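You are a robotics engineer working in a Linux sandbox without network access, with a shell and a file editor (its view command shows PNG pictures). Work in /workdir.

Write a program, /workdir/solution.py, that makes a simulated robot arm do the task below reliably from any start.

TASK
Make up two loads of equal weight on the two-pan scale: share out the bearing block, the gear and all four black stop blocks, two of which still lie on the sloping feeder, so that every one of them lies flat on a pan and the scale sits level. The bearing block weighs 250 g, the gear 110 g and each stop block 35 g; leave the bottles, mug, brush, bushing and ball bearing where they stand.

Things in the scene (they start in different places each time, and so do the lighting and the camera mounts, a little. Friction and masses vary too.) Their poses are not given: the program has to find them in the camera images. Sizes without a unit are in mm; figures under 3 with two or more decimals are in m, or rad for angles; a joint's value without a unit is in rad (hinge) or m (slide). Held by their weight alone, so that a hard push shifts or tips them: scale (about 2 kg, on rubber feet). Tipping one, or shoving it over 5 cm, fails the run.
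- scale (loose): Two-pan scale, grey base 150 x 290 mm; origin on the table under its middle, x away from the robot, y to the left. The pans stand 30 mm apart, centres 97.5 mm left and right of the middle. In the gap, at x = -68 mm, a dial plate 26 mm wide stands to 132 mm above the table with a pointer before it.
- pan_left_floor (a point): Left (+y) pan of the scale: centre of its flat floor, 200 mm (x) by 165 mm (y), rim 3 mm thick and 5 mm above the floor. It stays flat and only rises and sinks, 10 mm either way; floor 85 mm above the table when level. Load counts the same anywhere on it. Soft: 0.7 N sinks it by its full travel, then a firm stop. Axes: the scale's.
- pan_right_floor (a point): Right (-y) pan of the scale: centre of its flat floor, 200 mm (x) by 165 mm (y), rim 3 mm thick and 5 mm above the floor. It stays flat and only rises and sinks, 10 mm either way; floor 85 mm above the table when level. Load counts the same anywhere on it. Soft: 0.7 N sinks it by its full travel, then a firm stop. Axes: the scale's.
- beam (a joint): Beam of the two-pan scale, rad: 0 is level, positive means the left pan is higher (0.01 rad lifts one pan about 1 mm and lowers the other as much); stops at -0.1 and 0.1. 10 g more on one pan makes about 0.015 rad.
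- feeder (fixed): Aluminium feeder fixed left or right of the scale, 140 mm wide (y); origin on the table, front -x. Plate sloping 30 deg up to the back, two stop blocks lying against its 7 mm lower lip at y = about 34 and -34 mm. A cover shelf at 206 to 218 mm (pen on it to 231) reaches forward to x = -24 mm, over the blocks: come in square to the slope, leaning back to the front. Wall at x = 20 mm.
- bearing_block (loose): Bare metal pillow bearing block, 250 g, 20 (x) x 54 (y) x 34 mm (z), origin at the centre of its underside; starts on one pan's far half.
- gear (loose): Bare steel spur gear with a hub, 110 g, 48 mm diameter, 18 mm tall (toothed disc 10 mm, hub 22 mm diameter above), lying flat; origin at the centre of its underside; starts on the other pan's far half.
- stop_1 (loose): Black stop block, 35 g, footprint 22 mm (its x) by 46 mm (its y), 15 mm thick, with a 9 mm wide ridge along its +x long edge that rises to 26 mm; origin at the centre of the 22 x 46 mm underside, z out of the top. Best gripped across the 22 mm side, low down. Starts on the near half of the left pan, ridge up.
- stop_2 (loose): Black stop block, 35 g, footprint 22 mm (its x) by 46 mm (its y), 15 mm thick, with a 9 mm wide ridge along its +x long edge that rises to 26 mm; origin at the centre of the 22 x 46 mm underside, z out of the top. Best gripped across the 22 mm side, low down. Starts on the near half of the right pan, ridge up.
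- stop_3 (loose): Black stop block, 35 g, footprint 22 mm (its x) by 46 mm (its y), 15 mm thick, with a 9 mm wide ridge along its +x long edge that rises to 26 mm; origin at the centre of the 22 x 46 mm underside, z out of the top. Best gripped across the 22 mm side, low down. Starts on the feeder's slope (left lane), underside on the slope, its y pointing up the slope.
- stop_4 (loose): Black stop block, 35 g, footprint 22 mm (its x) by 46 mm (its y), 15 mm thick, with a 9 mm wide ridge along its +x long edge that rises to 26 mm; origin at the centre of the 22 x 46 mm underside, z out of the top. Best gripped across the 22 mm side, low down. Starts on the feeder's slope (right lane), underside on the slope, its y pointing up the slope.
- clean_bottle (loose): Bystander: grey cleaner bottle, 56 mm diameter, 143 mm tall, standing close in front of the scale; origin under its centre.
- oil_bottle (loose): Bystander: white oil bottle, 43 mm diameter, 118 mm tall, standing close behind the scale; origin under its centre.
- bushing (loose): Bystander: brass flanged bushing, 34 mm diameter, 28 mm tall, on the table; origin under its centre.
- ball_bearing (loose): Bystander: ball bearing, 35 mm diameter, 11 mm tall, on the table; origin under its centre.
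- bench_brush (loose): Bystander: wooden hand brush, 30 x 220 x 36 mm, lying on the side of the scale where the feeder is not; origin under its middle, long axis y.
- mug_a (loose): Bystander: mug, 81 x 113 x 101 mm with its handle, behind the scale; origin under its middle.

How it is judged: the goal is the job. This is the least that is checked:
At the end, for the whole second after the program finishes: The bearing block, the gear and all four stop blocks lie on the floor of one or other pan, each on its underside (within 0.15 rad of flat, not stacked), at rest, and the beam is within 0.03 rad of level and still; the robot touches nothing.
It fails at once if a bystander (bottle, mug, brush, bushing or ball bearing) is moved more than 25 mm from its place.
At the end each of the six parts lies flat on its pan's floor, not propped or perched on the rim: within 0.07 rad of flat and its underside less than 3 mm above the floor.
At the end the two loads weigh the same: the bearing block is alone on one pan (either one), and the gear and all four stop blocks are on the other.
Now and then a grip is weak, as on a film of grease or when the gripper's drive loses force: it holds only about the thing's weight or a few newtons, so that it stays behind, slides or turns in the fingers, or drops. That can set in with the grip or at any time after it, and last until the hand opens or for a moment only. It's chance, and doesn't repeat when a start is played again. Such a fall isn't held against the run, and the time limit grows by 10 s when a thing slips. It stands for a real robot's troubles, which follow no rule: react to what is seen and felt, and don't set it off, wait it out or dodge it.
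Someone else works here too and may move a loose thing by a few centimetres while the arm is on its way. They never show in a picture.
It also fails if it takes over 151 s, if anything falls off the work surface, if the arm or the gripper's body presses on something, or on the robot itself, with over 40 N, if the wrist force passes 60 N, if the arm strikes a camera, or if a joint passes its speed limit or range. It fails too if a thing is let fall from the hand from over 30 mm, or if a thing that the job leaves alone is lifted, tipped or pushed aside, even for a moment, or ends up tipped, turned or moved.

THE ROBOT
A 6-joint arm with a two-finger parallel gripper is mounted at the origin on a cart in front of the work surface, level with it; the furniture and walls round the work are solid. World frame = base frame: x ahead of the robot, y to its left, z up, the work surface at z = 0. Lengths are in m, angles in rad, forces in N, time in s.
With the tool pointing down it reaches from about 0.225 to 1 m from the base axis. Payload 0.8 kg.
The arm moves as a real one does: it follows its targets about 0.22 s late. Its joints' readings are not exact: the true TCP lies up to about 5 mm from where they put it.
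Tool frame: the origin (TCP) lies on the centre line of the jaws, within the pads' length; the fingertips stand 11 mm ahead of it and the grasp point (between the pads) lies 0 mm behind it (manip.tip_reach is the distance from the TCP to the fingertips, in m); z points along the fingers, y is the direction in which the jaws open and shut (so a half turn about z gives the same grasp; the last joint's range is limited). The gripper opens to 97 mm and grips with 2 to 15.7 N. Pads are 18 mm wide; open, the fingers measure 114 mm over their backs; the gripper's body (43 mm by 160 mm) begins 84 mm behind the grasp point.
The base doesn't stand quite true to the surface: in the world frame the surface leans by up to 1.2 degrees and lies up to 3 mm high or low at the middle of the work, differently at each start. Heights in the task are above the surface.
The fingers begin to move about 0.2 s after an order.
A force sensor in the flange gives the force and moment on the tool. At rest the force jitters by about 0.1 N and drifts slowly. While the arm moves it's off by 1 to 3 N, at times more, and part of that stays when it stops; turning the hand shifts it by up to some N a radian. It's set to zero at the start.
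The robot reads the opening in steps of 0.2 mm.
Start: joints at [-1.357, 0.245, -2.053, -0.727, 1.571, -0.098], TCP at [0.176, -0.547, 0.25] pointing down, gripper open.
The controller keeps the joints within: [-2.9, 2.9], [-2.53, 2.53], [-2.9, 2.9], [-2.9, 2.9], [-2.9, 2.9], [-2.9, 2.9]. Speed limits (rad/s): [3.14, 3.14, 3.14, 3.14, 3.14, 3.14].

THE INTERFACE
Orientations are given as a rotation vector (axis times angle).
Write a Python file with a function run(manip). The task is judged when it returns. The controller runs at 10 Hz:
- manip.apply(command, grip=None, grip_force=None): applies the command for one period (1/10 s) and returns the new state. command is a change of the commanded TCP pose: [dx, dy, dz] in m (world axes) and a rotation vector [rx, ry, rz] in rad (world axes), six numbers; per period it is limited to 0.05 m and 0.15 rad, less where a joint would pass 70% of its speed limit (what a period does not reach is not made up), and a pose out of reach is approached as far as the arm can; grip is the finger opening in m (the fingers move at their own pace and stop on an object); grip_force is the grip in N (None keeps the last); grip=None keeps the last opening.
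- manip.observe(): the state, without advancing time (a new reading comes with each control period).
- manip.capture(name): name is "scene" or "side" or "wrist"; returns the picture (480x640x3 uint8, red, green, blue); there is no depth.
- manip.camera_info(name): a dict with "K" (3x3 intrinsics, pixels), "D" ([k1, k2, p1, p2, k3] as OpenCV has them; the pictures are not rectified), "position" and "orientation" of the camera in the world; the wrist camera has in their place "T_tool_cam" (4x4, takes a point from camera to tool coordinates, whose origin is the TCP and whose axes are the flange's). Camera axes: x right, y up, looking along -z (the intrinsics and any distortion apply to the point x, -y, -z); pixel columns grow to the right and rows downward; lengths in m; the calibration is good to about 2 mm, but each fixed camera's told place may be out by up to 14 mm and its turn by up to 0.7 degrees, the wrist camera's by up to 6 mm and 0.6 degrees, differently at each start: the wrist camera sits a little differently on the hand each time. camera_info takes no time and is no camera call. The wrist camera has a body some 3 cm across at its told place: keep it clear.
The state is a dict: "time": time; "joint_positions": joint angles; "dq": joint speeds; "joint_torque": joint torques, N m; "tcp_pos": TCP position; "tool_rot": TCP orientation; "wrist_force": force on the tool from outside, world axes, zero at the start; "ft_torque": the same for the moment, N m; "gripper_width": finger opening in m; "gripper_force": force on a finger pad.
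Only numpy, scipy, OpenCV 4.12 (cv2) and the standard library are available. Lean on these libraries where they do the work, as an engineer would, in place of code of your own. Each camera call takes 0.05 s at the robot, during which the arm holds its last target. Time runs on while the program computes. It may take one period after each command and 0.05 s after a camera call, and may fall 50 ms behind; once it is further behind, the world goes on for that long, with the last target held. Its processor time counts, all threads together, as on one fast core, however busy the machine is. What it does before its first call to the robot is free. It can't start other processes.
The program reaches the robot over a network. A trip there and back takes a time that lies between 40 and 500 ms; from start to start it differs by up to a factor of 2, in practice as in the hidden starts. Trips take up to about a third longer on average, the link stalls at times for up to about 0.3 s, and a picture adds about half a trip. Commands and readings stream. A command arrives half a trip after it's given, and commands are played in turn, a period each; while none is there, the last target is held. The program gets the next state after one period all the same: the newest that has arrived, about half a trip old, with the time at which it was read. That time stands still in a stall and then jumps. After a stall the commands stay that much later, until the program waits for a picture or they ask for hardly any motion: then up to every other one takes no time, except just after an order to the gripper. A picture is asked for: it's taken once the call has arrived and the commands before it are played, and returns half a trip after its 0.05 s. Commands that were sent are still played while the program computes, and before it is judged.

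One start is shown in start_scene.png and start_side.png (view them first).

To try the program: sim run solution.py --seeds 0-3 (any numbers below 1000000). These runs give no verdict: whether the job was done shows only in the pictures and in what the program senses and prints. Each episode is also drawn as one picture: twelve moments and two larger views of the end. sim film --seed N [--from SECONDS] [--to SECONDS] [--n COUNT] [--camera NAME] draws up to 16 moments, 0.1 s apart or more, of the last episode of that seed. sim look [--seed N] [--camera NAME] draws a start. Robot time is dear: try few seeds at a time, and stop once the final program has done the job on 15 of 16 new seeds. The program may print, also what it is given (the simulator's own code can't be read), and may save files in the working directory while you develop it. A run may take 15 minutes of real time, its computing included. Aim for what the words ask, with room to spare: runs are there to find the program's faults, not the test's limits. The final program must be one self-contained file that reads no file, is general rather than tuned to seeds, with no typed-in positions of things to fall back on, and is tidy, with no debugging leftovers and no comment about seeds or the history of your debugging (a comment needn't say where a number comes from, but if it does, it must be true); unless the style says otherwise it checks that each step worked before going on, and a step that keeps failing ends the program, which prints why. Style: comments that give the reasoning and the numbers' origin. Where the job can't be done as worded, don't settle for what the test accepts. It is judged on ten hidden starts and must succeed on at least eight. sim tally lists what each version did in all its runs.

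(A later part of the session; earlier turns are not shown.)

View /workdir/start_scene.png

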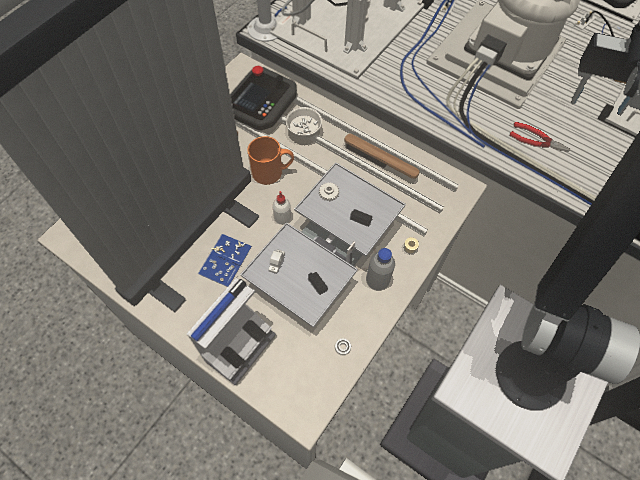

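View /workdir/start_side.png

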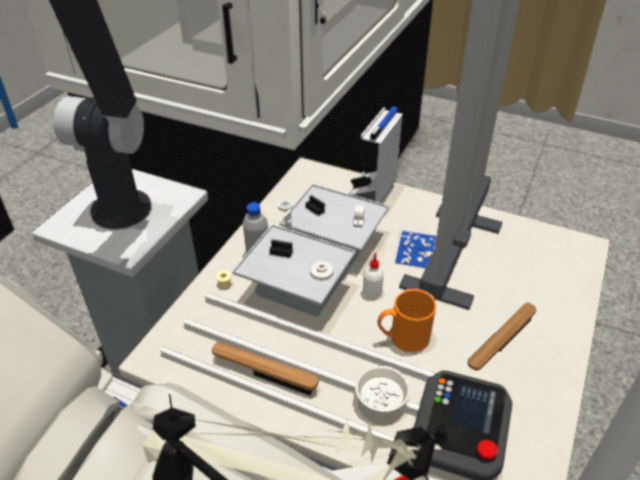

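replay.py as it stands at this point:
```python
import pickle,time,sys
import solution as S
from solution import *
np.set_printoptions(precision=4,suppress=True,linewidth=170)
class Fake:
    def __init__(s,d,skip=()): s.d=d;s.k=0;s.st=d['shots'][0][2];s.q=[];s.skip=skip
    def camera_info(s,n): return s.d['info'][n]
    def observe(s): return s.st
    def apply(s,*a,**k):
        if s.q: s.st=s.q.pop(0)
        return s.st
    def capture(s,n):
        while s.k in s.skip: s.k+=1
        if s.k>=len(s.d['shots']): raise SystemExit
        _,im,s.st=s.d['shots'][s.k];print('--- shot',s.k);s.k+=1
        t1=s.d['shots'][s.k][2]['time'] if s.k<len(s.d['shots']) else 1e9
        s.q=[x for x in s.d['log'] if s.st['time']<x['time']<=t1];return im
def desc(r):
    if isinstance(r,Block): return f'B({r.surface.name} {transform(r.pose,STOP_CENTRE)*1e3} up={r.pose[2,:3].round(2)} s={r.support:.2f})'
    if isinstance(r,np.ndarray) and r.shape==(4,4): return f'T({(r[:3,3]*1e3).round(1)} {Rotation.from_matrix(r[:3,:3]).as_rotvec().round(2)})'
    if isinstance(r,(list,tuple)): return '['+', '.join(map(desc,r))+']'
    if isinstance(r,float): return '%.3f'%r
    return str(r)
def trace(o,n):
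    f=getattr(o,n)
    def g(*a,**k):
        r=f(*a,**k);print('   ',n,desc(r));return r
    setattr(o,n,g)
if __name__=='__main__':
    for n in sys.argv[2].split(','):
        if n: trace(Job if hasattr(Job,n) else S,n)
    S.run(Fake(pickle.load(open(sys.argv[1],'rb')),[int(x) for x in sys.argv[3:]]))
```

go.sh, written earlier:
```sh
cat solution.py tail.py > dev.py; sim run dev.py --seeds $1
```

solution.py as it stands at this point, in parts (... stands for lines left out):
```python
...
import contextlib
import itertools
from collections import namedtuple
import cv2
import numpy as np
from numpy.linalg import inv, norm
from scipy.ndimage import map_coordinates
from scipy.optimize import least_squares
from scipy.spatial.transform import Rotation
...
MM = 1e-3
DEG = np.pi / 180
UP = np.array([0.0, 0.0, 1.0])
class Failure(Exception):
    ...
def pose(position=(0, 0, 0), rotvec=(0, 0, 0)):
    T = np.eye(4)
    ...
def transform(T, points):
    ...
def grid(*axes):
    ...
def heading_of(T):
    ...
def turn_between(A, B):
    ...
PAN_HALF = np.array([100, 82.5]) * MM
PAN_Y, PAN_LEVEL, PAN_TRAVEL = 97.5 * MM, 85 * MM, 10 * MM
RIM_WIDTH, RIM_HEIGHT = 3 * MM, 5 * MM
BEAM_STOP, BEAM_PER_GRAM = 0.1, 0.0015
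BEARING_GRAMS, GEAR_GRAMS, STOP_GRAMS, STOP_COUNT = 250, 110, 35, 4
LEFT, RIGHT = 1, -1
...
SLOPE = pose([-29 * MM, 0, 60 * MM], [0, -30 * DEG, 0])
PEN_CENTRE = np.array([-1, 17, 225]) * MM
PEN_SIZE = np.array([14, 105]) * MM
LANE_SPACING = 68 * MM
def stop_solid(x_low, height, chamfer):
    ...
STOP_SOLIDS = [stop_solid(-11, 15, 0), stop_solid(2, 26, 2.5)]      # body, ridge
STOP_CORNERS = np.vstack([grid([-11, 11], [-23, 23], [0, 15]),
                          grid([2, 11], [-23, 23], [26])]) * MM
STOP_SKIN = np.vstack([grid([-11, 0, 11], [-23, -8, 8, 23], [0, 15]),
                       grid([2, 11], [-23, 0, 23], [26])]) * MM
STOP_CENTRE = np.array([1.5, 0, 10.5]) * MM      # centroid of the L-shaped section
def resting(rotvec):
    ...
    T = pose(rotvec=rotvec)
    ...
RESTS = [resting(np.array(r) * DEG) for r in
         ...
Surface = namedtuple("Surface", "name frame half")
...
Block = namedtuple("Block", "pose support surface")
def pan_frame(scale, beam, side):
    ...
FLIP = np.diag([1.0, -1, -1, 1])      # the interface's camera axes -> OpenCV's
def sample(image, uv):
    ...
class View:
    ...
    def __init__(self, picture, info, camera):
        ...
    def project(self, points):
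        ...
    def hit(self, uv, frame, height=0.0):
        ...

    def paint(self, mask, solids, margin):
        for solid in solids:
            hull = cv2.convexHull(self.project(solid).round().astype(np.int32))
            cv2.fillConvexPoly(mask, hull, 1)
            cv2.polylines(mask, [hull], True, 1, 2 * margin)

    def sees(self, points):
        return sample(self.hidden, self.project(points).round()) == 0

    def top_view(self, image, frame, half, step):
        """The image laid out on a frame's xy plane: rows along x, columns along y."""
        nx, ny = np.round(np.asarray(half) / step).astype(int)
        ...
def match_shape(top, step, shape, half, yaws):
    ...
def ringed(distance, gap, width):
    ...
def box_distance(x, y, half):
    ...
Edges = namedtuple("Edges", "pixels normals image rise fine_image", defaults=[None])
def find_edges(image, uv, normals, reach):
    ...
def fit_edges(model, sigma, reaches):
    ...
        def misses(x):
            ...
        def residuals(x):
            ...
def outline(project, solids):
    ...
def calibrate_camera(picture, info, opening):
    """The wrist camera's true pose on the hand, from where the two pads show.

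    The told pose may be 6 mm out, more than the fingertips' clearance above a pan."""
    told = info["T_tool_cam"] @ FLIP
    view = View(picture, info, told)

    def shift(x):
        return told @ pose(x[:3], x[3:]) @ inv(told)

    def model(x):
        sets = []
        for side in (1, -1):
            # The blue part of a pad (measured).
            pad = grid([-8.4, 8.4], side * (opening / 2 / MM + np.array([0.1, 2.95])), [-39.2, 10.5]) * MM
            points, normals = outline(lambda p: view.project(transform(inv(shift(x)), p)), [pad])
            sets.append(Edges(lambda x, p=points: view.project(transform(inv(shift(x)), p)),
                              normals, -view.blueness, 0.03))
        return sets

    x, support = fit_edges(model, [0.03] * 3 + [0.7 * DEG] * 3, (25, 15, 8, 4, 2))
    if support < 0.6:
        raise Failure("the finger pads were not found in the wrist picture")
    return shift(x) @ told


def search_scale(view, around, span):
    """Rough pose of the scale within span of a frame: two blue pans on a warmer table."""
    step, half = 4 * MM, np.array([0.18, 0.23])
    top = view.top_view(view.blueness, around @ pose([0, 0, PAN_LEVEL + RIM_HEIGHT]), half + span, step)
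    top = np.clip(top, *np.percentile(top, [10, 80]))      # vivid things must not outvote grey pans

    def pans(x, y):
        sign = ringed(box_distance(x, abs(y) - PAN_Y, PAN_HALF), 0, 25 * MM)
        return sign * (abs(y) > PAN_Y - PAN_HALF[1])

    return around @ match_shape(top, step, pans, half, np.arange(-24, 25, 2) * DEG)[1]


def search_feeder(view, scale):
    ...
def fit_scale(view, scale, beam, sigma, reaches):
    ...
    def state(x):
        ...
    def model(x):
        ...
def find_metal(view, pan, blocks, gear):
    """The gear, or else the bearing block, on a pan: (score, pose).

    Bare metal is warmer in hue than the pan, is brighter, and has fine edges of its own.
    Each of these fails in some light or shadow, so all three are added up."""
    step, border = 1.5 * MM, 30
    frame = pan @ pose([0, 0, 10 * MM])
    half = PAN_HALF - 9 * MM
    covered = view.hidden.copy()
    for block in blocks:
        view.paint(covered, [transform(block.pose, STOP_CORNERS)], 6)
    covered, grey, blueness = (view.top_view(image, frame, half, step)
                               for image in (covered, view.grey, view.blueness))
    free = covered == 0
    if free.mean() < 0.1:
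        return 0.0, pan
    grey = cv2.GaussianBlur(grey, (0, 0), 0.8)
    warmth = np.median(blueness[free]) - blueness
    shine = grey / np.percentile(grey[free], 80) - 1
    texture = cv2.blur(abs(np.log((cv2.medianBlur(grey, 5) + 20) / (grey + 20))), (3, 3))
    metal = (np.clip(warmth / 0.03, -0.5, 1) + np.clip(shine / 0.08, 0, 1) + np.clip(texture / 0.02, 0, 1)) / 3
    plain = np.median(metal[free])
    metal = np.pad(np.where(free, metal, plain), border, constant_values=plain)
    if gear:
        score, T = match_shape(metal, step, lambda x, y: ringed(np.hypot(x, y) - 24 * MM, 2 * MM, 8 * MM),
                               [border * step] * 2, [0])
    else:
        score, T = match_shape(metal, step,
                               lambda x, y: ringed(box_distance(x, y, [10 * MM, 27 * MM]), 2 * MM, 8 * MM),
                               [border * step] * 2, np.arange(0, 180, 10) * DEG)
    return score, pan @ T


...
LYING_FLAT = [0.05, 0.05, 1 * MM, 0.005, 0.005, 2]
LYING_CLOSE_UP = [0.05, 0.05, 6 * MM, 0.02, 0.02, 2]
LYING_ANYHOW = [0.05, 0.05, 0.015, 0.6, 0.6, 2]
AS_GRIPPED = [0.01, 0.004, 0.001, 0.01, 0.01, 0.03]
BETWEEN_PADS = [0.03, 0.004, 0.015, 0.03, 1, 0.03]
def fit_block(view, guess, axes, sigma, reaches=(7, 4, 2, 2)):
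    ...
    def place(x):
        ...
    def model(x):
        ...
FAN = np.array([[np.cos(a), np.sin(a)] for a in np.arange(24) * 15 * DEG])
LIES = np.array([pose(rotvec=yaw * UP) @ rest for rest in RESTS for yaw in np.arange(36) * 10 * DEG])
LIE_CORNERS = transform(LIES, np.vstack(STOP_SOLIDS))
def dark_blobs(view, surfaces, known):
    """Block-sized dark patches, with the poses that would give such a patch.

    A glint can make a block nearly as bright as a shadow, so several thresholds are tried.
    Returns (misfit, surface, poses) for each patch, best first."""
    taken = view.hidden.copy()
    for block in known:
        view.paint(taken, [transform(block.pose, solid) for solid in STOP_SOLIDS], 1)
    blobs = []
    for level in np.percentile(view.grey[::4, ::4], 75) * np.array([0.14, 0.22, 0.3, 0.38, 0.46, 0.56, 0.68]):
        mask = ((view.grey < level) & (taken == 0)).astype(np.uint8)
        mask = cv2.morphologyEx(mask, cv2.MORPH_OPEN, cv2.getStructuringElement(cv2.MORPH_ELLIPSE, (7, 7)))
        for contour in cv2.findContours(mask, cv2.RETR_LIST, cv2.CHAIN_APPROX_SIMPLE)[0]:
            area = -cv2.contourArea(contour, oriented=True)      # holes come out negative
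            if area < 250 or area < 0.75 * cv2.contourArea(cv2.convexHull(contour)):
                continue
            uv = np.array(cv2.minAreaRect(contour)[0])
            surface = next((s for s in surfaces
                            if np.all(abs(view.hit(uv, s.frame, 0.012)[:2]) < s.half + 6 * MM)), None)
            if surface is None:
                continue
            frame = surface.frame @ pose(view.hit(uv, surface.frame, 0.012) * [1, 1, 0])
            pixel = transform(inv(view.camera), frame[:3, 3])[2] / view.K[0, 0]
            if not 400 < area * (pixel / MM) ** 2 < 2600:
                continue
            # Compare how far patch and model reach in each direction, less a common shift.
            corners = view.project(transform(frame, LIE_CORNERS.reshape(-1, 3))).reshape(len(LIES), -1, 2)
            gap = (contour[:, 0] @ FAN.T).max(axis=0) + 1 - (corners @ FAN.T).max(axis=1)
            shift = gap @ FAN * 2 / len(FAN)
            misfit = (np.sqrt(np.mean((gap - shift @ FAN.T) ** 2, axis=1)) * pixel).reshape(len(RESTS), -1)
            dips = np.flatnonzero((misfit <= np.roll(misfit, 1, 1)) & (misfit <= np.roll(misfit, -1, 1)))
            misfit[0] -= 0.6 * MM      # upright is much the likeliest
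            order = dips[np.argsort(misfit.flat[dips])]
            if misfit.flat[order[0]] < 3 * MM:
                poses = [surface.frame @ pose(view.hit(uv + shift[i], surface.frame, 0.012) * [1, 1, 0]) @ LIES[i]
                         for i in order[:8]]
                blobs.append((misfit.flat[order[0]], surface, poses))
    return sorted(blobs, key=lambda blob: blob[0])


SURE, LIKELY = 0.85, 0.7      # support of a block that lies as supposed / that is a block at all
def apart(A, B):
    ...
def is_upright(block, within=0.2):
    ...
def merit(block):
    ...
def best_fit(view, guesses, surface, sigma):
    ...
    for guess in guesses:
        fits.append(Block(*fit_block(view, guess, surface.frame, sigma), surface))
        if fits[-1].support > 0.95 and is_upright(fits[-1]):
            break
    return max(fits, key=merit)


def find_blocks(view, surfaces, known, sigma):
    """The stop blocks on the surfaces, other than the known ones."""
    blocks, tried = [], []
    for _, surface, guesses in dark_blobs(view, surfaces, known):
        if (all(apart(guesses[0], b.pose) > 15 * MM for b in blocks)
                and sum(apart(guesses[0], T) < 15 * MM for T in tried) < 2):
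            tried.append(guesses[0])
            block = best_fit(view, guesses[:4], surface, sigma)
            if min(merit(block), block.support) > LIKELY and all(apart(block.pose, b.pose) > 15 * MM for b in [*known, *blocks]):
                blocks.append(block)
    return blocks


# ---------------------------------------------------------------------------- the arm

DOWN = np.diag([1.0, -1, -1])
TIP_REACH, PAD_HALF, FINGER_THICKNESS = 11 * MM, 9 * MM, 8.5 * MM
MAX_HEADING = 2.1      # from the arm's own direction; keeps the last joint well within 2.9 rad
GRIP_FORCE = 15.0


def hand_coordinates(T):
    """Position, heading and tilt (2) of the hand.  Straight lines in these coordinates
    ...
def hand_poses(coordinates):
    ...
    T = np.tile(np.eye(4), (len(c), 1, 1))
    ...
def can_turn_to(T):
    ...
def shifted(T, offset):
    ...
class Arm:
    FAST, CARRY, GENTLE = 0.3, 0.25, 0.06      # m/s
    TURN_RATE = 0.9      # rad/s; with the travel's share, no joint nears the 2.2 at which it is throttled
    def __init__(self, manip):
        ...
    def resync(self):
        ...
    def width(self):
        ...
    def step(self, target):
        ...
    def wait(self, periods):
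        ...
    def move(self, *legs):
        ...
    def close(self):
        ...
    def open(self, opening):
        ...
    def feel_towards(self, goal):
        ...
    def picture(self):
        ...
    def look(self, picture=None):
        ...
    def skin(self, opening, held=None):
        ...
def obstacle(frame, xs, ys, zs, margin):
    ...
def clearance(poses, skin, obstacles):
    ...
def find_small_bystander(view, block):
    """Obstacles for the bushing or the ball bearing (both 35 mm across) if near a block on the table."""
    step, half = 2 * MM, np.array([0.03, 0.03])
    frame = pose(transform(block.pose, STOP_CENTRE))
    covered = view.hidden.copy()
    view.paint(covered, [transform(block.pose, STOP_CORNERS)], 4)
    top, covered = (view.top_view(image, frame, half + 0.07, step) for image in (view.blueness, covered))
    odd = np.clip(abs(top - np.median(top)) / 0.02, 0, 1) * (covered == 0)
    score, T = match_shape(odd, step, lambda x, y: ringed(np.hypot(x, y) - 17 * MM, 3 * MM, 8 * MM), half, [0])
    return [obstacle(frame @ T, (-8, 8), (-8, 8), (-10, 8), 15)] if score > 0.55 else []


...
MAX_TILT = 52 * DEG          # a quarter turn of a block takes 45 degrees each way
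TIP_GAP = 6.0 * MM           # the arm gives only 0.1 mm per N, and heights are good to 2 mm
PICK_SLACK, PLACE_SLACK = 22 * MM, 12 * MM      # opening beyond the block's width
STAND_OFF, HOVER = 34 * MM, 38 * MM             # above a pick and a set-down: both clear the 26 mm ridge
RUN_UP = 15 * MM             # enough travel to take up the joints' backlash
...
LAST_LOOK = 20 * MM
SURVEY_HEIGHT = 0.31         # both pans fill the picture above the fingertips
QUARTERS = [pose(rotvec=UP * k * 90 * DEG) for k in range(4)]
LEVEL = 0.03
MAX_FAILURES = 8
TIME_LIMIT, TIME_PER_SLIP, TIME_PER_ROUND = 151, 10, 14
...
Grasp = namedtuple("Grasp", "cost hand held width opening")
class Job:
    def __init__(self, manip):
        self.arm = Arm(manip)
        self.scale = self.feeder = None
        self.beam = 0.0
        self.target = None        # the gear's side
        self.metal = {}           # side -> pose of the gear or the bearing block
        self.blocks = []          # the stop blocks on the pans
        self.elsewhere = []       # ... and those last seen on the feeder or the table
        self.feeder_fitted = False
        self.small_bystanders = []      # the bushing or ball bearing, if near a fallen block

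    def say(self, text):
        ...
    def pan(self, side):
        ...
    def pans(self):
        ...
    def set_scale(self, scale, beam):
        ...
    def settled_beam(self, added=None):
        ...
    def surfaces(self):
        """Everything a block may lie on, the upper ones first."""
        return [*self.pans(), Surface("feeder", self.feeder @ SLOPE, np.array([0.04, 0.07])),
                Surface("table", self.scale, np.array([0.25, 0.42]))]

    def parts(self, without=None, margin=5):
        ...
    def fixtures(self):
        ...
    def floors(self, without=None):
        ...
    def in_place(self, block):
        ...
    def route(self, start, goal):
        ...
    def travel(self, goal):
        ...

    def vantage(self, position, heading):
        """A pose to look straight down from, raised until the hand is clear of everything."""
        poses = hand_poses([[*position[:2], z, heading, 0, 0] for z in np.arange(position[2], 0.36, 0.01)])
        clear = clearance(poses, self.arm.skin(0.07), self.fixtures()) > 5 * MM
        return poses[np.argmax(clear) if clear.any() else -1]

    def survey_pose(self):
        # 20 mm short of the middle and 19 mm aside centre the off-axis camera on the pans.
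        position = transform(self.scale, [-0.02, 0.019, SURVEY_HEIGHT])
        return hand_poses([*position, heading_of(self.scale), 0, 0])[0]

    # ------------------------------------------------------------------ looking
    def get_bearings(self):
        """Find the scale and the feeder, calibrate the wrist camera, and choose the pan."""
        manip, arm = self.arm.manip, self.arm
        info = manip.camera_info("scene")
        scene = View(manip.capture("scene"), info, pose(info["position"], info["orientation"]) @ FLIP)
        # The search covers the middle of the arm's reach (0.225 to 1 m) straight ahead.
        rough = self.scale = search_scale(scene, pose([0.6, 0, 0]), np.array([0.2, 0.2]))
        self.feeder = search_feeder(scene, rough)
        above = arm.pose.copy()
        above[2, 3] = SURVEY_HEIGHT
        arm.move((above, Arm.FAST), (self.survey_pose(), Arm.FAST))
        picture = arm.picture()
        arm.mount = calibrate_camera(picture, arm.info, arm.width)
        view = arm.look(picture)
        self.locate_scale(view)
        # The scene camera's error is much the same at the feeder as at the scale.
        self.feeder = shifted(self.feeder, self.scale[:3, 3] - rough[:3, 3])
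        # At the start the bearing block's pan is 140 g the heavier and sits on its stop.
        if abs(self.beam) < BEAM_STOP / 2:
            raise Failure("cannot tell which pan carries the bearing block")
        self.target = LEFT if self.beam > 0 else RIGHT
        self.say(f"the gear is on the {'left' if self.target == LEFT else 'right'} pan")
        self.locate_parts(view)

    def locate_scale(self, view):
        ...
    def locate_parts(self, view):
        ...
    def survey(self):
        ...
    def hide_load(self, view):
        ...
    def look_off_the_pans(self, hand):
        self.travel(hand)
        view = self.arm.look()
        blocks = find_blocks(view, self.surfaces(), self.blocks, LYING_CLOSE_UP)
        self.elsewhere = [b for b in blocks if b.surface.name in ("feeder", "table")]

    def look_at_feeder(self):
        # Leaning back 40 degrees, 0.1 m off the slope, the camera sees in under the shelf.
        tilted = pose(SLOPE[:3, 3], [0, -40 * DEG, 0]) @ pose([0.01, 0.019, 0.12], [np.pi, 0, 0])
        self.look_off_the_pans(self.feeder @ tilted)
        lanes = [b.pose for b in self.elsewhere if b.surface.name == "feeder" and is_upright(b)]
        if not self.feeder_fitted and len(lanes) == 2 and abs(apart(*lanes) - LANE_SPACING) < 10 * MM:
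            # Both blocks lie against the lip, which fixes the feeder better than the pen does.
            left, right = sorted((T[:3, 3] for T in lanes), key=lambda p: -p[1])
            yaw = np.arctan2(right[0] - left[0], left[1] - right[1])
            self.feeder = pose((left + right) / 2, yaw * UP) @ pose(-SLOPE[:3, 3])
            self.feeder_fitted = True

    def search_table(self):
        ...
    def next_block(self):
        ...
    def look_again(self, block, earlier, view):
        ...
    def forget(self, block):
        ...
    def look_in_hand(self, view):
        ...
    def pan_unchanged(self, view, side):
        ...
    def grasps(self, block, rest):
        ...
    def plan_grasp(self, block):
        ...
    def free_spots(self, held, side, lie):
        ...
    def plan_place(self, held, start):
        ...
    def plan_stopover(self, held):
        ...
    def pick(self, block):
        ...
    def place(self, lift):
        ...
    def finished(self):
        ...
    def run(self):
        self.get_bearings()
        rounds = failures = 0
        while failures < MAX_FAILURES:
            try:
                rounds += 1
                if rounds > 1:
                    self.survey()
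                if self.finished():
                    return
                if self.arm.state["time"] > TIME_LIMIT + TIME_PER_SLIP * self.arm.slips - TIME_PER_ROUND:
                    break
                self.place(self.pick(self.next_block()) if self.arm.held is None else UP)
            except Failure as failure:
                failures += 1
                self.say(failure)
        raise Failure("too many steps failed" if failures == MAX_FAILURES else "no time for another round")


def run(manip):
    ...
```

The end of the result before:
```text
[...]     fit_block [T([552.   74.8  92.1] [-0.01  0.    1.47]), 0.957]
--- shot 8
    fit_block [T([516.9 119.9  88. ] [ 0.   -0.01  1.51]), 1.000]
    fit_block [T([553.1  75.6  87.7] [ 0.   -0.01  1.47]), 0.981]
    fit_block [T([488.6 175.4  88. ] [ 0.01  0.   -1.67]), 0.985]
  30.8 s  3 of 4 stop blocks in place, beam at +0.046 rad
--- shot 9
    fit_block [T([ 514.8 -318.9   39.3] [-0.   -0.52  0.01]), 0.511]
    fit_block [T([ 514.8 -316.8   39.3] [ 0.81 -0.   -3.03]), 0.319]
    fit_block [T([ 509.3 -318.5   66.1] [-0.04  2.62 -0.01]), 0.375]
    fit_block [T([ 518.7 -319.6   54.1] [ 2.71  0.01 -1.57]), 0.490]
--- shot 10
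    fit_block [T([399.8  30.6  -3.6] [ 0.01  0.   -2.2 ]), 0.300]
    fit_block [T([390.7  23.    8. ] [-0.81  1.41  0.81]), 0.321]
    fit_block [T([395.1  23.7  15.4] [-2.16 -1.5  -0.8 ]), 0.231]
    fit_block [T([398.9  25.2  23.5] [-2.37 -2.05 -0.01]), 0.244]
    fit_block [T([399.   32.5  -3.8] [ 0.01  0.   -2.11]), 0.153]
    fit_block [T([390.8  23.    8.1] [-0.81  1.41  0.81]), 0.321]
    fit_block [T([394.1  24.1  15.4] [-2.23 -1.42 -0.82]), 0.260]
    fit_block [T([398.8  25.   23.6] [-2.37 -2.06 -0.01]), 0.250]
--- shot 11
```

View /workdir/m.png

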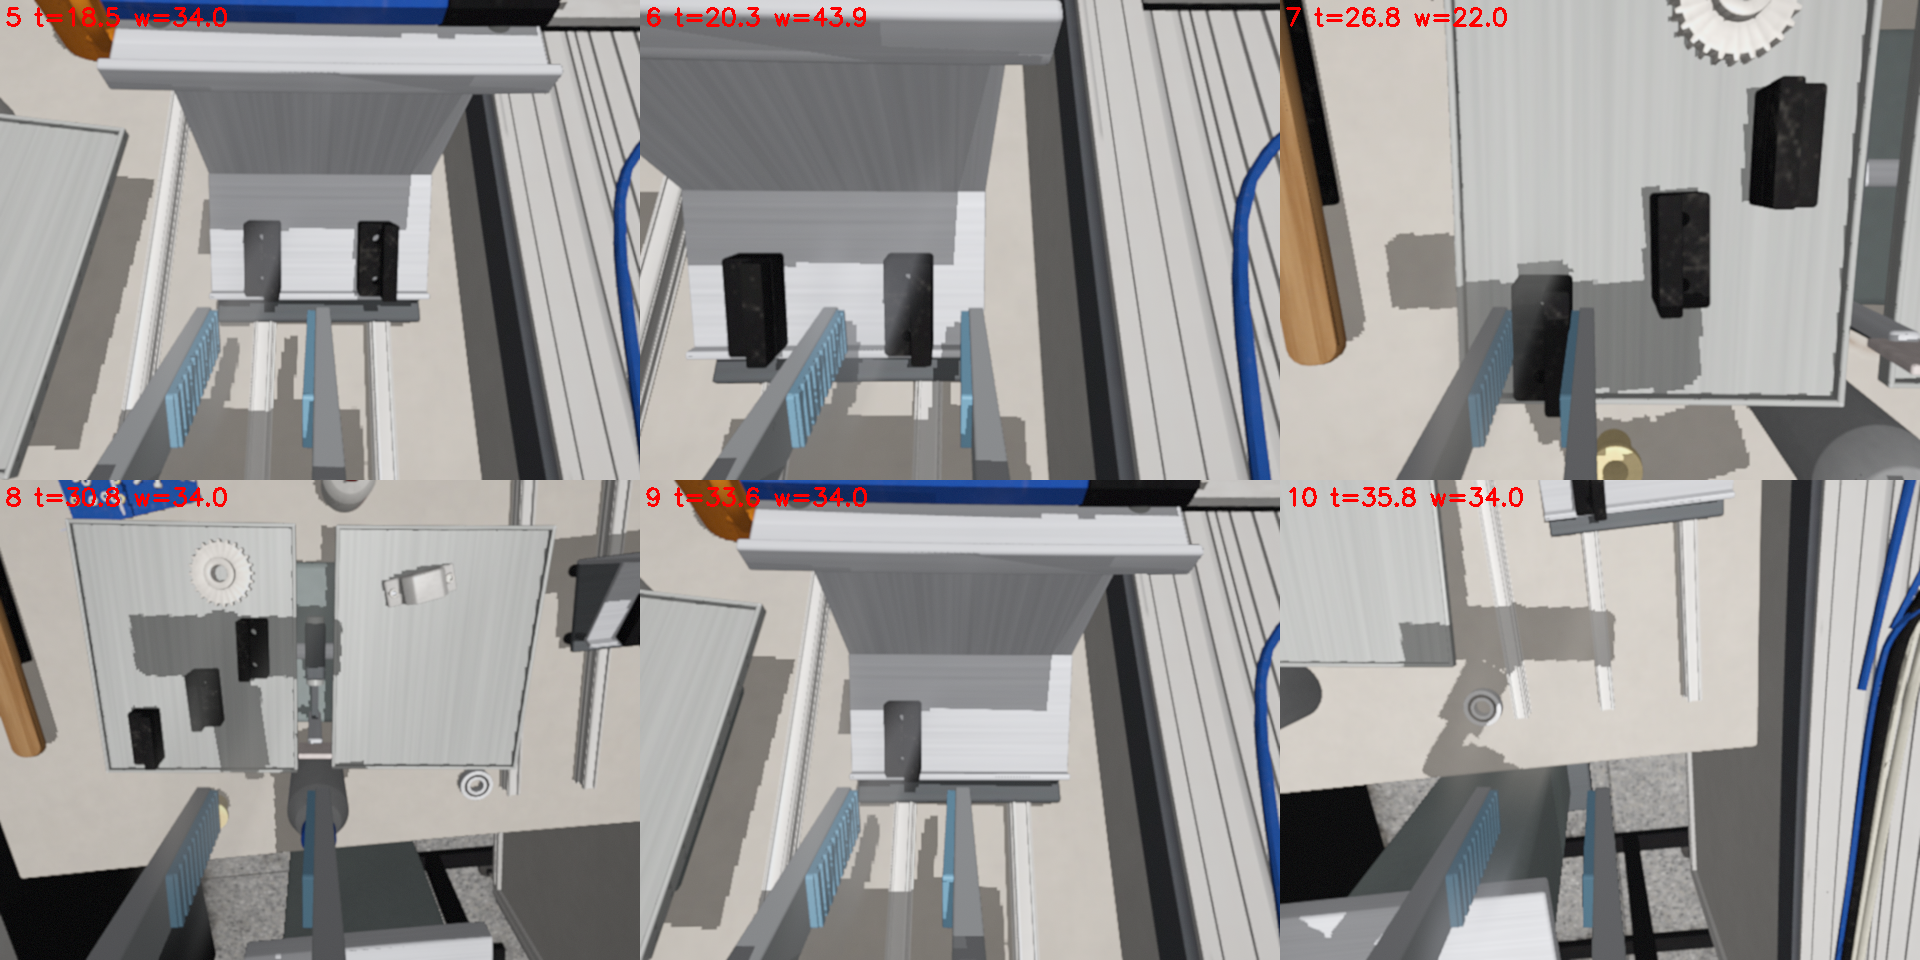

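```bash
cd /workdir; python3 - <<'E'
exec(open('ed.py').read())
between("def find_blocks(","# ---------------------------------------------------------------------------- the arm",'''def darkest_box(view, surface, known):
    """Poses of an upright block on the patch that is darkest against its own surroundings."""
    step, half = 2 * MM, np.array([0.034, 0.034])
    top = view.top_view(view.log_grey, surface.frame @ pose([0, 0, 15 * MM]), surface.half + 0.012, step)
    free = view.top_view(view.covered(known, 4), surface.frame @ pose([0, 0, 15 * MM]),
                         surface.half + 0.012, step) == 0
    score, T = match_shape(-np.where(free, top, np.median(top)), step,
                           lambda x, y: ringed(box_distance(x, y, [11 * MM, 23 * MM]), 2 * MM, 6 * MM),
                           half, np.arange(0, 180, 15) * DEG)
    return [surface.frame @ T @ pose(rotvec=UP * turn) for turn in (0, np.pi)] if score > 0.2 else []


def find_blocks(view, surfaces, known, sigma):
    """The stop blocks on the surfaces, other than the known ones."""
    blocks, tried = [], []

    def accept(block, support):
        new = min(merit(block), block.support) > support and all(
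            apart(block.pose, b.pose) > 15 * MM for b in [*known, *blocks])
        if new:
            blocks.append(block)
        return new

    for _, surface, guesses in dark_blobs(view, surfaces, known):
        if (all(apart(guesses[0], b.pose) > 15 * MM for b in blocks)
                and sum(apart(guesses[0], T) < 15 * MM for T in tried) < 2):
            tried.append(guesses[0])
            accept(best_fit(view, guesses[:4], surface, sigma), LIKELY)
    # A smear on the lens can grey a block so that no threshold parts it from its neighbourhood.
    for surface in surfaces:
        while surface.name != "table":
            guesses = [fit_block(view, T, surface.frame, LYING_FLAT, (12,))[0]
                       for T in darkest_box(view, surface, [*known, *blocks])]
            if not guesses or not accept(best_fit(view, guesses, surface, sigma), SURE):
                break
    return blocks


''')
rep('''    def sees(self, points):''','''    def covered(self, blocks, margin):
        """Mask of what is hidden by the hand or by the given blocks."""
        mask = self.hidden.copy()
        self.paint(mask, [transform(b.pose, solid) for b in blocks for solid in STOP_SOLIDS], margin)
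        return mask

    def sees(self, points):''')
rep('''    covered = view.hidden.copy()
    for block in blocks:
        view.paint(covered, [transform(block.pose, STOP_CORNERS)], 6)
''','')
rep("for image in (covered, view.grey, view.blueness))","for image in (view.covered(blocks, 8), view.grey, view.blueness))")
rep('''    taken = view.hidden.copy()
    for block in known:
        view.paint(taken, [transform(block.pose, solid) for solid in STOP_SOLIDS], 1)
''','''    taken = view.covered(known, 1)
''')
rep('''    covered = view.hidden.copy()
    view.paint(covered, [transform(block.pose, STOP_CORNERS)], 4)
    top, covered = (view.top_view(image, frame, half + 0.07, step) for image in (view.blueness, covered))
''','''    top, covered = (view.top_view(image, frame, half + 0.07, step)
                    for image in (view.blueness, view.covered([block], 5)))
''')
rep('''    top = view.top_view(view.log_grey, surface.frame @ pose([0, 0, 15 * MM]), surface.half + 0.012, step)
    free = view.top_view(view.covered(known, 4), surface.frame @ pose([0, 0, 15 * MM]),
                         surface.half + 0.012, step) == 0
    score, T = match_shape(-np.where(free, top, np.median(top)), step,
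''','''    top, covered = (view.top_view(image, surface.frame @ pose([0, 0, 15 * MM]), surface.half + 0.016, step)
                    for image in (view.log_grey, view.covered(known, 4)))
    score, T = match_shape(-np.where(covered, np.median(top), top), step,
''')
rep('''    def survey_pose(self):''','''    def sidestep(self):
        """After a failure, look from a little to one side: glints and shadows then fall elsewhere."""
        return (0, 0.02, -0.02)[self.failures % 3]

    def survey_pose(self):''')
rep("[-0.02, 0.019, SURVEY_HEIGHT]","[-0.02, 0.019 + self.sidestep(), SURVEY_HEIGHT]")
rep("pose([0.01, 0.019, 0.12], [np.pi, 0, 0])","pose([0.01, 0.019 + self.sidestep(), 0.12], [np.pi, 0, 0])")
rep("        rounds = failures = 0\n        while failures <","        rounds = 0\n        while self.failures <")
rep("                failures += 1\n","                self.failures += 1\n")
rep("if failures == MAX_FAILURES","if self.failures == MAX_FAILURES")
rep("        self.feeder_fitted = False\n","        self.feeder_fitted = False\n        self.failures = 0\n")
rep("TIP_REACH, PAD_HALF, FINGER_THICKNESS = 11 * MM, 9 * MM, 8.5 * MM","TIP_REACH, PAD_HALF = 11 * MM, 9 * MM")
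save()
E
cat > t9.py <<'E'
# every recorded survey / feeder picture: how many blocks are found from scratch, with and without the blob stage
import glob,pickle,io,contextlib,time
import solution as S
from solution import *
from replay import Fake
blobs=S.dark_blobs
for f in sorted(glob.glob('d/r*.pkl')):
    d=pickle.load(open(f,'rb'));j=Job(Fake(d));o=[]
    with contextlib.redirect_stdout(io.StringIO()): j.get_bearings()
    for i,(n,im,st) in enumerate(d['shots'][:22]):
        if n!='wrist':continue
        j.arm.state=st;j.arm.pose=pose(st['tcp_pos'],st['tool_rot'])
        sv=np.linalg.norm(st['tcp_pos']-j.survey_pose()[:3,3])<.012 and st['gripper_width']>.03
        fd=abs(j.arm.pose[2,2]+.766)<.03 and .14<st['tcp_pos'][2]<.17 and abs(st['tcp_pos'][1])>.2
        if not(sv or fd):continue
        v=j.arm.look(im)
        if sv:j.locate_scale(v)
        r=[]
        for b in(blobs,lambda *a:[]):
            S.dark_blobs=b;B=find_blocks(v,j.pans() if sv else j.surfaces()[2:],[],LYING_FLAT if sv else LYING_CLOSE_UP);r.append(len(B))
        o.append(('S' if sv else 'F')+'%d/%d'%tuple(r))
    S.dark_blobs=blobs;print(f,*o)
E
python3 t9.py
```

```text
d/r195814.pkl S2/2 F2/2 F2/1 F2/1 F2/1 F2/1 F2/1 F2/1
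d/r196458.pkl S2/2 F2/2 S3/3 F1/1 S4/4 S4/4
d/r197253.pkl S2/2 F2/2 S3/3 F1/1 S4/4 S4/4
d/r199431.pkl S2/2 F2/2 S3/3 F1/1 S4/4 S4/4
d/r204723.pkl S2/2 F2/2 S3/3 F1/1 S3/3 F1/1 S3/3 F1/1 S3/3
d/r208218.pkl S2/2 F2/2 S3/3 F1/1 S3/3 F1/1 S4/4 S4/4
d/r210735.pkl S2/2 S2/2 F2/2 S3/3 F1/1 S4/4 S4/4
d/r211291.pkl S2/2 S2/2 F2/2 S3/3 F1/1 S4/4
d/r212236.pkl S2/2 F2/2 S3/3 F1/1 S3/3 F1/1 S3/3 F0/0
d/r215382.pkl S2/2 S2/2 F2/2 S3/3 F1/1 S4/4 S4/4
d/r220371.pkl S2/0 F2/2 S3/2 S3/2
d/r222293.pkl S2/2 F2/2 S3/3 F1/1 S4/4 S4/4
d/r222964.pkl S2/2 S2/2 F2/2 S3/3 F1/1 S4/4
d/r224875.pkl S2/2 S2/2 F2/2 S3/3 F1/1 S4/4 S4/4
d/r225025.pkl S2/2 F2/2 S3/3 F1/1 S4/4 S4/4
d/r229546.pkl S2/2 F2/2 S3/3 F1/1 S4/4 S4/4
d/r229587.pkl S2/2 F2/2 S3/3 F1/1 S4/4 S4/4
d/r233706.pkl S2/2 S2/2 F2/2 F2/1 S3/3 F0/0 S3/3 F0/0 S3/3 F1/0 S3/3
d/r236499.pkl S2/2 S2/2 F2/2 S3/3 F1/1 S4/4 S4/4
d/r237765.pkl S2/2 S2/2 F2/2 S3/3 F1/1 S4/4 S4/4
d/r246894.pkl S2/2 S2/2 F2/2 S3/3 F1/1 S4/4
d/r261106.pkl S2/2 S2/2 F2/2 F2/2 S3/3 F1/1 S4/4
```

```bash
cd /workdir; cat > t10.py <<'E'
import pickle,io,contextlib
import solution as S
from solution import *
from replay import Fake,trace
d=pickle.load(open('d/r212236.pkl','rb'));j=Job(Fake(d));j.get_bearings()
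trace(S,'fit_block');trace(S,'darkest_box')
for i in (9,14,19,24,29):
    n,im,st=d['shots'][i];j.arm.state=st;j.arm.pose=pose(st['tcp_pos'],st['tool_rot']);v=j.arm.look(im);print(i,st['tcp_pos'])
    S.dark_blobs=lambda *a:[];print(len(find_blocks(v,j.surfaces()[2:],[],LYING_CLOSE_UP)))
E
python3 t10.py | cut -c1-200
```

```text
--- shot 0
--- shot 1
   4.4 s  the gear is on the left pan
9 [ 0.4726 -0.2617  0.1543]
    darkest_box [T([ 543.3 -248.8   55.7] [-0.41 -0.41  1.53]), T([ 543.3 -248.8   55.7] [ 0.41 -0.41 -1.53])]
    fit_block [T([ 542.9 -249.1   55.3] [-0.41 -0.41  1.52]), 0.560]
    fit_block [T([ 542.8 -248.8   55.4] [ 0.41 -0.41 -1.54]), 0.968]
    fit_block [T([ 544.4 -248.8   51.8] [-0.4  -0.42  1.52]), 0.611]
    fit_block [T([ 543.3 -248.6   54.2] [ 0.42 -0.41 -1.53]), 0.978]
    darkest_box [T([ 522.5 -318.8   43.7] [ 0.   -0.52  0.  ]), T([ 522.5 -318.8   43.7] [-0.81 -0.    3.03])]
    fit_block [T([ 519.3 -317.9   41.9] [-0.   -0.52  0.01]), 0.137]
    fit_block [T([ 521.7 -318.9   43.3] [ 0.81 -0.01 -3.01]), 0.247]
    fit_block [T([ 519.3 -321.6   41.9] [-0.01 -0.52  0.02]), 0.202]
    fit_block [T([ 521.6 -319.7   43.2] [ 0.81 -0.01 -3.01]), 0.205]
1
14 [ 0.4725 -0.261   0.1536]
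    darkest_box [T([ 545.  -250.8   56.7] [-0.41 -0.41  1.53]), T([ 545.  -250.8   56.7] [ 0.41 -0.41 -1.53])]
    fit_block [T([ 544.  -250.9   56. ] [-0.4  -0.41  1.51]), 0.459]
    fit_block [T([ 543.9 -250.1   56. ] [ 0.41 -0.41 -1.53]), 0.979]
    fit_block [T([ 545.7 -250.2   52.3] [-0.4  -0.42  1.52]), 0.789]
    fit_block [T([ 544.2 -250.    55.3] [ 0.42 -0.41 -1.53]), 0.989]
    darkest_box [T([ 522.5 -320.8   43.7] [ 0.   -0.52  0.  ]), T([ 522.5 -320.8   43.7] [-0.81 -0.    3.03])]
    fit_block [T([ 519.1 -322.    41.5] [-0.01 -0.52  0.03]), 0.115]
    fit_block [T([ 521.7 -321.3   43.1] [ 0.81 -0.01 -3.01]), 0.195]
    fit_block [T([ 515.9 -323.7   39.7] [ 0.   -0.52 -0.  ]), 0.474]
    fit_block [T([ 522.5 -321.6   43.5] [ 0.81 -0.01 -3.01]), 0.247]
1
19 [ 0.4728 -0.2605  0.1537]
    darkest_box [T([ 531.1 -252.8   48.7] [-0.41 -0.41  1.53]), T([ 531.1 -252.8   48.7] [ 0.41 -0.41 -1.53])]
    fit_block [T([ 530.4 -252.3   48.2] [-0.39 -0.42  1.45]), 0.373]
    fit_block [T([ 531.3 -252.    48.7] [ 0.42 -0.4  -1.57]), 0.532]
    fit_block [T([ 530.8 -252.    45.9] [-0.38 -0.43  1.45]), 0.394]
    fit_block [T([ 534.  -251.8   47.3] [ 0.42 -0.4  -1.56]), 0.633]
0
24 [ 0.4729 -0.261   0.1535]
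    darkest_box [T([ 531.1 -250.8   48.7] [-0.41 -0.41  1.53]), T([ 531.1 -250.8   48.7] [ 0.41 -0.41 -1.53])]
    fit_block [T([ 530.2 -250.3   48.1] [-0.39 -0.42  1.45]), 0.351]
    fit_block [T([ 530.4 -250.    48.2] [ 0.42 -0.4  -1.56]), 0.547]
    fit_block [T([ 530.7 -249.9   45.9] [-0.38 -0.43  1.46]), 0.347]
    fit_block [T([ 530.3 -249.8   45.6] [ 0.42 -0.4  -1.55]), 0.538]
0
29 [ 0.4729 -0.2612  0.1534]
    darkest_box [T([ 531.1 -250.8   48.7] [-0.41 -0.41  1.53]), T([ 531.1 -250.8   48.7] [ 0.41 -0.41 -1.53])]
    fit_block [T([ 529.7 -250.    47.8] [-0.39 -0.42  1.45]), 0.338]
    fit_block [T([ 530.7 -249.7   48.3] [ 0.42 -0.41 -1.56]), 0.495]
    fit_block [T([ 530.2 -249.5   45.3] [-0.38 -0.43  1.46]), 0.389]
    fit_block [T([ 533.2 -249.5   47.6] [ 0.42 -0.4  -1.56]), 0.620]
0
```

```bash
cd /workdir; python3 - <<'E'
exec(open('ed.py').read())
between("    top, covered = (view.top_view(image, surface.frame @","                           lambda x, y: ringed(box_distance(x, y, [11",'''    top, covered = (view.top_view(image, surface.frame @ pose([0, 0, 15 * MM]), surface.half, step)
                    for image in (view.log_grey, view.covered(known, 4)))
    darkness = np.pad(np.where(covered, 0, np.median(top) - top), 12)
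    score, T = match_shape(darkness, step,
''')
rep('''        return [*self.pans(), Surface("feeder", self.feeder @ SLOPE, np.array([0.04, 0.07])),
''','''        plate = self.feeder @ SLOPE @ pose([13 * MM, 0, 0])      # midway between lip and wall
        return [*self.pans(), Surface("feeder", plate, np.array([0.038, 0.07])),
''')
save()
E
python3 t10.py | grep -v "^   "; python3 t9.py
```

```text
--- shot 0
--- shot 1
9 [ 0.4726 -0.2617  0.1543]
1
14 [ 0.4725 -0.261   0.1536]
1
19 [ 0.4728 -0.2605  0.1537]
1
24 [ 0.4729 -0.261   0.1535]
1
29 [ 0.4729 -0.2612  0.1534]
1
d/r195814.pkl S2/2 F2/2 F2/1 F2/1 F2/1 F2/1 F2/1 F2/1
d/r196458.pkl S2/2 F2/2 S3/3 F1/1 S4/4 S4/4
d/r197253.pkl S2/2 F2/2 S3/3 F1/1 S4/4 S4/4
d/r199431.pkl S2/2 F2/2 S3/3 F1/1 S4/4 S4/4
d/r204723.pkl S2/2 F2/2 S3/3 F1/1 S3/3 F1/1 S3/3 F1/1 S3/3
d/r208218.pkl S2/2 F2/2 S3/3 F1/1 S3/3 F1/1 S4/4 S4/4
d/r210735.pkl S2/2 S2/2 F2/2 S3/3 F1/1 S4/4 S4/4
d/r211291.pkl S2/2 S2/2 F2/2 S3/3 F1/1 S4/4
d/r212236.pkl S2/2 F2/2 S3/3 F1/1 S3/3 F1/1 S3/3 F1/1
d/r215382.pkl S2/2 S2/2 F2/2 S3/3 F1/1 S4/4 S4/4
d/r220371.pkl S2/0 F2/2 S3/2 S3/2
d/r222293.pkl S2/2 F2/2 S3/3 F1/1 S4/4 S4/4
d/r222964.pkl S2/2 S2/2 F2/2 S3/3 F1/1 S4/4
d/r224875.pkl S2/2 S2/2 F2/2 S3/3 F1/1 S4/4 S4/4
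d/r225025.pkl S2/2 F2/2 S3/3 F1/1 S4/4 S4/4
d/r229546.pkl S2/2 F2/2 S3/3 F1/1 S4/4 S4/4
d/r229587.pkl S2/2 F2/2 S3/3 F1/1 S4/4 S4/4
d/r233706.pkl S2/2 S2/2 F2/2 F2/1 S3/3 F0/0 S3/3 F0/0 S3/3 F1/0 S3/3
d/r236499.pkl S2/2 S2/2 F2/2 S3/3 F1/1 S4/4 S4/4
d/r237765.pkl S2/2 S2/2 F2/2 S3/3 F1/1 S4/4 S4/4
d/r246894.pkl S2/2 S2/2 F2/2 S3/3 F2/1 S4/4
d/r261106.pkl S2/2 S2/2 F2/2 F2/2 S3/3 F1/1 S4/4
```

```bash
cd /workdir; python3 - <<'E'
exec(open('ed.py').read())
rep('''        self.elsewhere = [b for b in blocks if b.surface.name in ("feeder", "table")]
''','''        # The feeder's dark base can pass for a block, so keep only as many as are missing.
        blocks = sorted((b for b in blocks if b.surface.name in ("feeder", "table")), key=merit, reverse=True)
        self.elsewhere = blocks[:max(STOP_COUNT - len(self.blocks), 1)]
''')
save()
E
cat > t11.py <<'E'
import glob,pickle,io,contextlib
import solution as S
from solution import *
from replay import Fake
log=[]
def tr(n,g):
    f=getattr(S,n)
    def w(*a,**k):
        r=f(*a,**k);log.append((n,g(r)));return r
    setattr(S,n,w)
tr('match_shape',lambda r:round(r[0],3));tr('fit_edges',lambda r:round(float(r[1]),2));tr('search_scale',lambda r:r[:2,3])
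for f in sorted(glob.glob('d/r*.pkl')):
    d=pickle.load(open(f,'rb'));j=Job(Fake(d));log.clear()
    with contextlib.redirect_stdout(io.StringIO()): j.get_bearings()
    f0=j.feeder.copy();L=list(log)
    for n,im,st in d['shots'][1:]:
        j.arm.state=st;j.arm.pose=pose(st['tcp_pos'],st['tool_rot'])
        if abs(j.arm.pose[2,2]+.766)<.03 and .14<st['tcp_pos'][2]<.17 and abs(st['tcp_pos'][1])>.2:
            v=j.arm.look(im);j.travel=lambda *a:0;j.arm.look=lambda:v;j.look_at_feeder();break
    print(f[3:9],'scale err',((L[1][1]-j.scale[:2,3])*1e3).round(),'pen',L[2][1],L[3][1],'pads',L[4][1],'mount',((j.arm.mount-j.arm.info['T_tool_cam'])[:3,3]*1e3).round(1),'feeder err',((f0-j.feeder)[:3,3]*1e3).round(),round(heading_of(f0)-heading_of(j.feeder),2),j.feeder_fitted,(inv(j.scale)@j.feeder)[:2,3].round(3))
E
python3 t11.py
```

```text
195814 scale err [-10.  -1.] pen 0.864 0.244 pads 0.88 mount [1.  1.9 3.2] feeder err [-1.  0. -3.] -0.0 True [0.04  0.286]
196458 scale err [  2. -12.] pen 0.588 0.815 pads 0.77 mount [ 0.4 -0.3  4.1] feeder err [ -1. -12.  -3.] 0.01 True [ 0.047 -0.314]
197253 scale err [-8. -0.] pen 0.46 0.848 pads 0.92 mount [-0.6  4.6  5.6] feeder err [-6. 14.  2.] 0.02 True [ 0.071 -0.317]
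199431 scale err [-6. -2.] pen 0.589 0.825 pads 0.82 mount [ 5.7 -1.2 -0. ] feeder err [1. 4. 0.] 0.01 True [ 0.072 -0.295]
204723 scale err [4. 5.] pen 0.858 0.277 pads 0.74 mount [ 0.3 -0.6  4.2] feeder err [-2. -7. -3.] 0.01 True [0.088 0.296]
208218 scale err [-17.  12.] pen 0.56 0.859 pads 0.74 mount [ 3.3 -0.3  0.1] feeder err [-2.  3. -1.] 0.01 True [ 0.036 -0.296]
210735 scale err [1. 1.] pen 0.564 0.854 pads 0.88 mount [ 4.2 -1.7  5.8] feeder err [-6.  2. -1.] -0.01 True [ 0.108 -0.303]
211291 scale err [-6. 16.] pen 0.864 0.328 pads 0.87 mount [ 5.4 -0.9  1.2] feeder err [ 2. -4. -0.] 0.0 True [0.01  0.305]
212236 scale err [-8.  8.] pen 0.457 0.847 pads 0.9 mount [2.8 2.2 2.2] feeder err [-2.  2.  1.] -0.0 True [ 0.065 -0.31 ]
215382 scale err [ 1. 20.] pen 0.445 0.849 pads 0.84 mount [ 3.4 -1.9  3.1] feeder err [-0. -6. -1.] 0.01 True [ 0.007 -0.302]
220371 scale err [ 23. -15.] pen 0.582 0.819 pads 0.81 mount [2.  2.5 3.2] feeder err [-3.  2.  1.] 0.03 True [ 0.057 -0.328]
222293 scale err [  7. -11.] pen 0.861 0.277 pads 0.76 mount [-1.2 -0.3  5.9] feeder err [-4.  8.  2.] 0.01 True [0.061 0.29 ]
222964 scale err [-7. -6.] pen 0.876 0.321 pads 0.9 mount [ 4.  -2.7  3.7] feeder err [ 4. -1.  0.] -0.02 True [0.002 0.308]
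224875 scale err [6. 3.] pen 0.871 0.26 pads 0.8 mount [ 4.8  3.3 -0.7] feeder err [5. 4. 1.] -0.02 True [0.044 0.295]
225025 scale err [ 6. 15.] pen 0.883 0.29 pads 0.86 mount [4.  1.1 5.3] feeder err [ 0. -2.  2.] 0.0 True [-0.004  0.302]
229546 scale err [-4. 12.] pen 0.463 0.838 pads 0.84 mount [ 1.1 -2.1  3.8] feeder err [-1. -0. -2.] -0.0 True [ 0.019 -0.292]
229587 scale err [14.  8.] pen 0.465 0.856 pads 0.9 mount [-2.8  1.2  5.8] feeder err [ 1. -3.  5.] 0.03 True [ 0.012 -0.294]
233706 scale err [13. -4.] pen 0.459 0.84 pads 0.9 mount [-3.2 -1.6 -0.4] feeder err [-2. -1.  4.] 0.03 True [ 0.012 -0.314]
236499 scale err [-3.  0.] pen 0.569 0.825 pads 0.77 mount [ 1.3 -2.4  4.6] feeder err [ 0. -6.  1.] 0.03 True [ 0.085 -0.309]
237765 scale err [13. -6.] pen 0.462 0.806 pads 0.94 mount [-1.   0.5  3.5] feeder err [-1. -2. -0.] 0.01 True [ 0.068 -0.296]
246894 scale err [-1. -3.] pen 0.489 0.839 pads 0.9 mount [-0.2 -0.4 -2.7] feeder err [ 3. -5.  0.] 0.01 True [ 0.039 -0.313]
261106 scale err [12.  1.] pen 0.865 0.25 pads 0.83 mount [2.9 4.1 2.9] feeder err [0. 4. 1.] -0.0 True [0.075 0.267]
```

```bash
cd /workdir; sed -i 's/    if support < 0.6:\n        raise Failure("the finger/X/' solution.py; python3 - <<'E'
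exec(open('ed.py').read())
rep('''    if support < 0.6:
        raise Failure("the finger''','''    if support < 0.5:
        raise Failure("the finger''')
save()
E
cat solution.py tail.py > dev.py; cat >> dev.py <<'E'
DROPS={}
_lp=Job.locate_parts;_lf=Job.look_at_feeder;N=[0,0]
def lp(self,v):
    _lp(self,v);N[0]+=1
    if N[0]==1: self.blocks=[b if b.surface.name==self.target else b._replace(pose=shifted(b.pose,[.025,-.018*self.target,0])) for b in self.blocks]
    if N[0]==3: self.metal[self.target]=shifted(self.metal[self.target],[0,.03,0])
def lf(self):
    _lf(self);N[1]+=1
    if N[1]==2: self.elsewhere=[b._replace(pose=shifted(b.pose,[0,-.028*np.sign(b.pose[1,3]),0])) for b in self.elsewhere]
Job.locate_parts=lp;Job.look_at_feeder=lf
E
sim run dev.py --seeds 19 | grep -v drawn; sh go.sh 23 "2:0.17"; sh go.sh 24 "1:0.11,3:0.005"
```

```text
seed 19: ran (61.61 s, 4.64 s of it while the program computed)
  peaks (forces smoothed over 0.04 s; joint_speed as a share of its limit): {'wrist_N': 4.06, 'joint_speed': 0.45}
  printed:
       4.4 s  the gear is on the left pan
       4.4 s  1 of 4 stop blocks in place, beam at +0.105 rad
       7.1 s  the block has been moved, and the scale may have been too
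       9.4 s  1 of 4 stop blocks in place, beam at +0.101 rad
      20.7 s  2 of 4 stop blocks in place, beam at +0.093 rad
      35.6 s  3 of 4 stop blocks in place, beam at +0.045 rad
      40.2 s  the block is no longer where it was
      43.1 s  3 of 4 stop blocks in place, beam at +0.045 rad
      58.0 s  4 of 4 stop blocks in place, beam at -0.003 rad
      59.8 s  done
    d/r212236.pkl
1 run
seed 23: ran (61.85 s, 4.28 s of it while the program computed)
  peaks (forces smoothed over 0.04 s; joint_speed as a share of its limit): {'wrist_N': 3.86, 'joint_speed': 0.41}
  printed:
       4.5 s  the gear is on the right pan
       4.5 s  1 of 4 stop blocks in place, beam at -0.102 rad
      11.7 s  the block has shifted in the fingers
      17.9 s  2 of 4 stop blocks in place, beam at -0.101 rad
      28.1 s  the block slipped out of the fingers
      30.4 s  2 of 4 stop blocks in place, beam at -0.101 rad
      42.6 s  3 of 4 stop blocks in place, beam at -0.056 rad
      58.0 s  4 of 4 stop blocks in place, beam at -0.008 rad
      59.9 s  done
    d/r205933.pkl
1 run
seed 24: ran (70.95 s, 4.76 s of it while the program computed)
  peaks (forces smoothed over 0.04 s; joint_speed as a share of its limit): {'wrist_N': 7.72, 'joint_speed': 0.44}
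  printed:
       4.4 s  the gear is on the right pan
       4.4 s  1 of 4 stop blocks in place, beam at -0.092 rad
      12.3 s  the block slipped out of the fingers
      14.4 s  1 of 4 stop blocks in place, beam at -0.092 rad
      26.0 s  2 of 4 stop blocks in place, beam at -0.093 rad
      35.5 s  the block slipped out of the fingers
      37.5 s  2 of 4 stop blocks in place, beam at -0.088 rad
      52.1 s  3 of 4 stop blocks in place, beam at -0.050 rad
      67.0 s  4 of 4 stop blocks in place, beam at -0.001 rad
      69.0 s  done
    d/r207455.pkl
1 run
```

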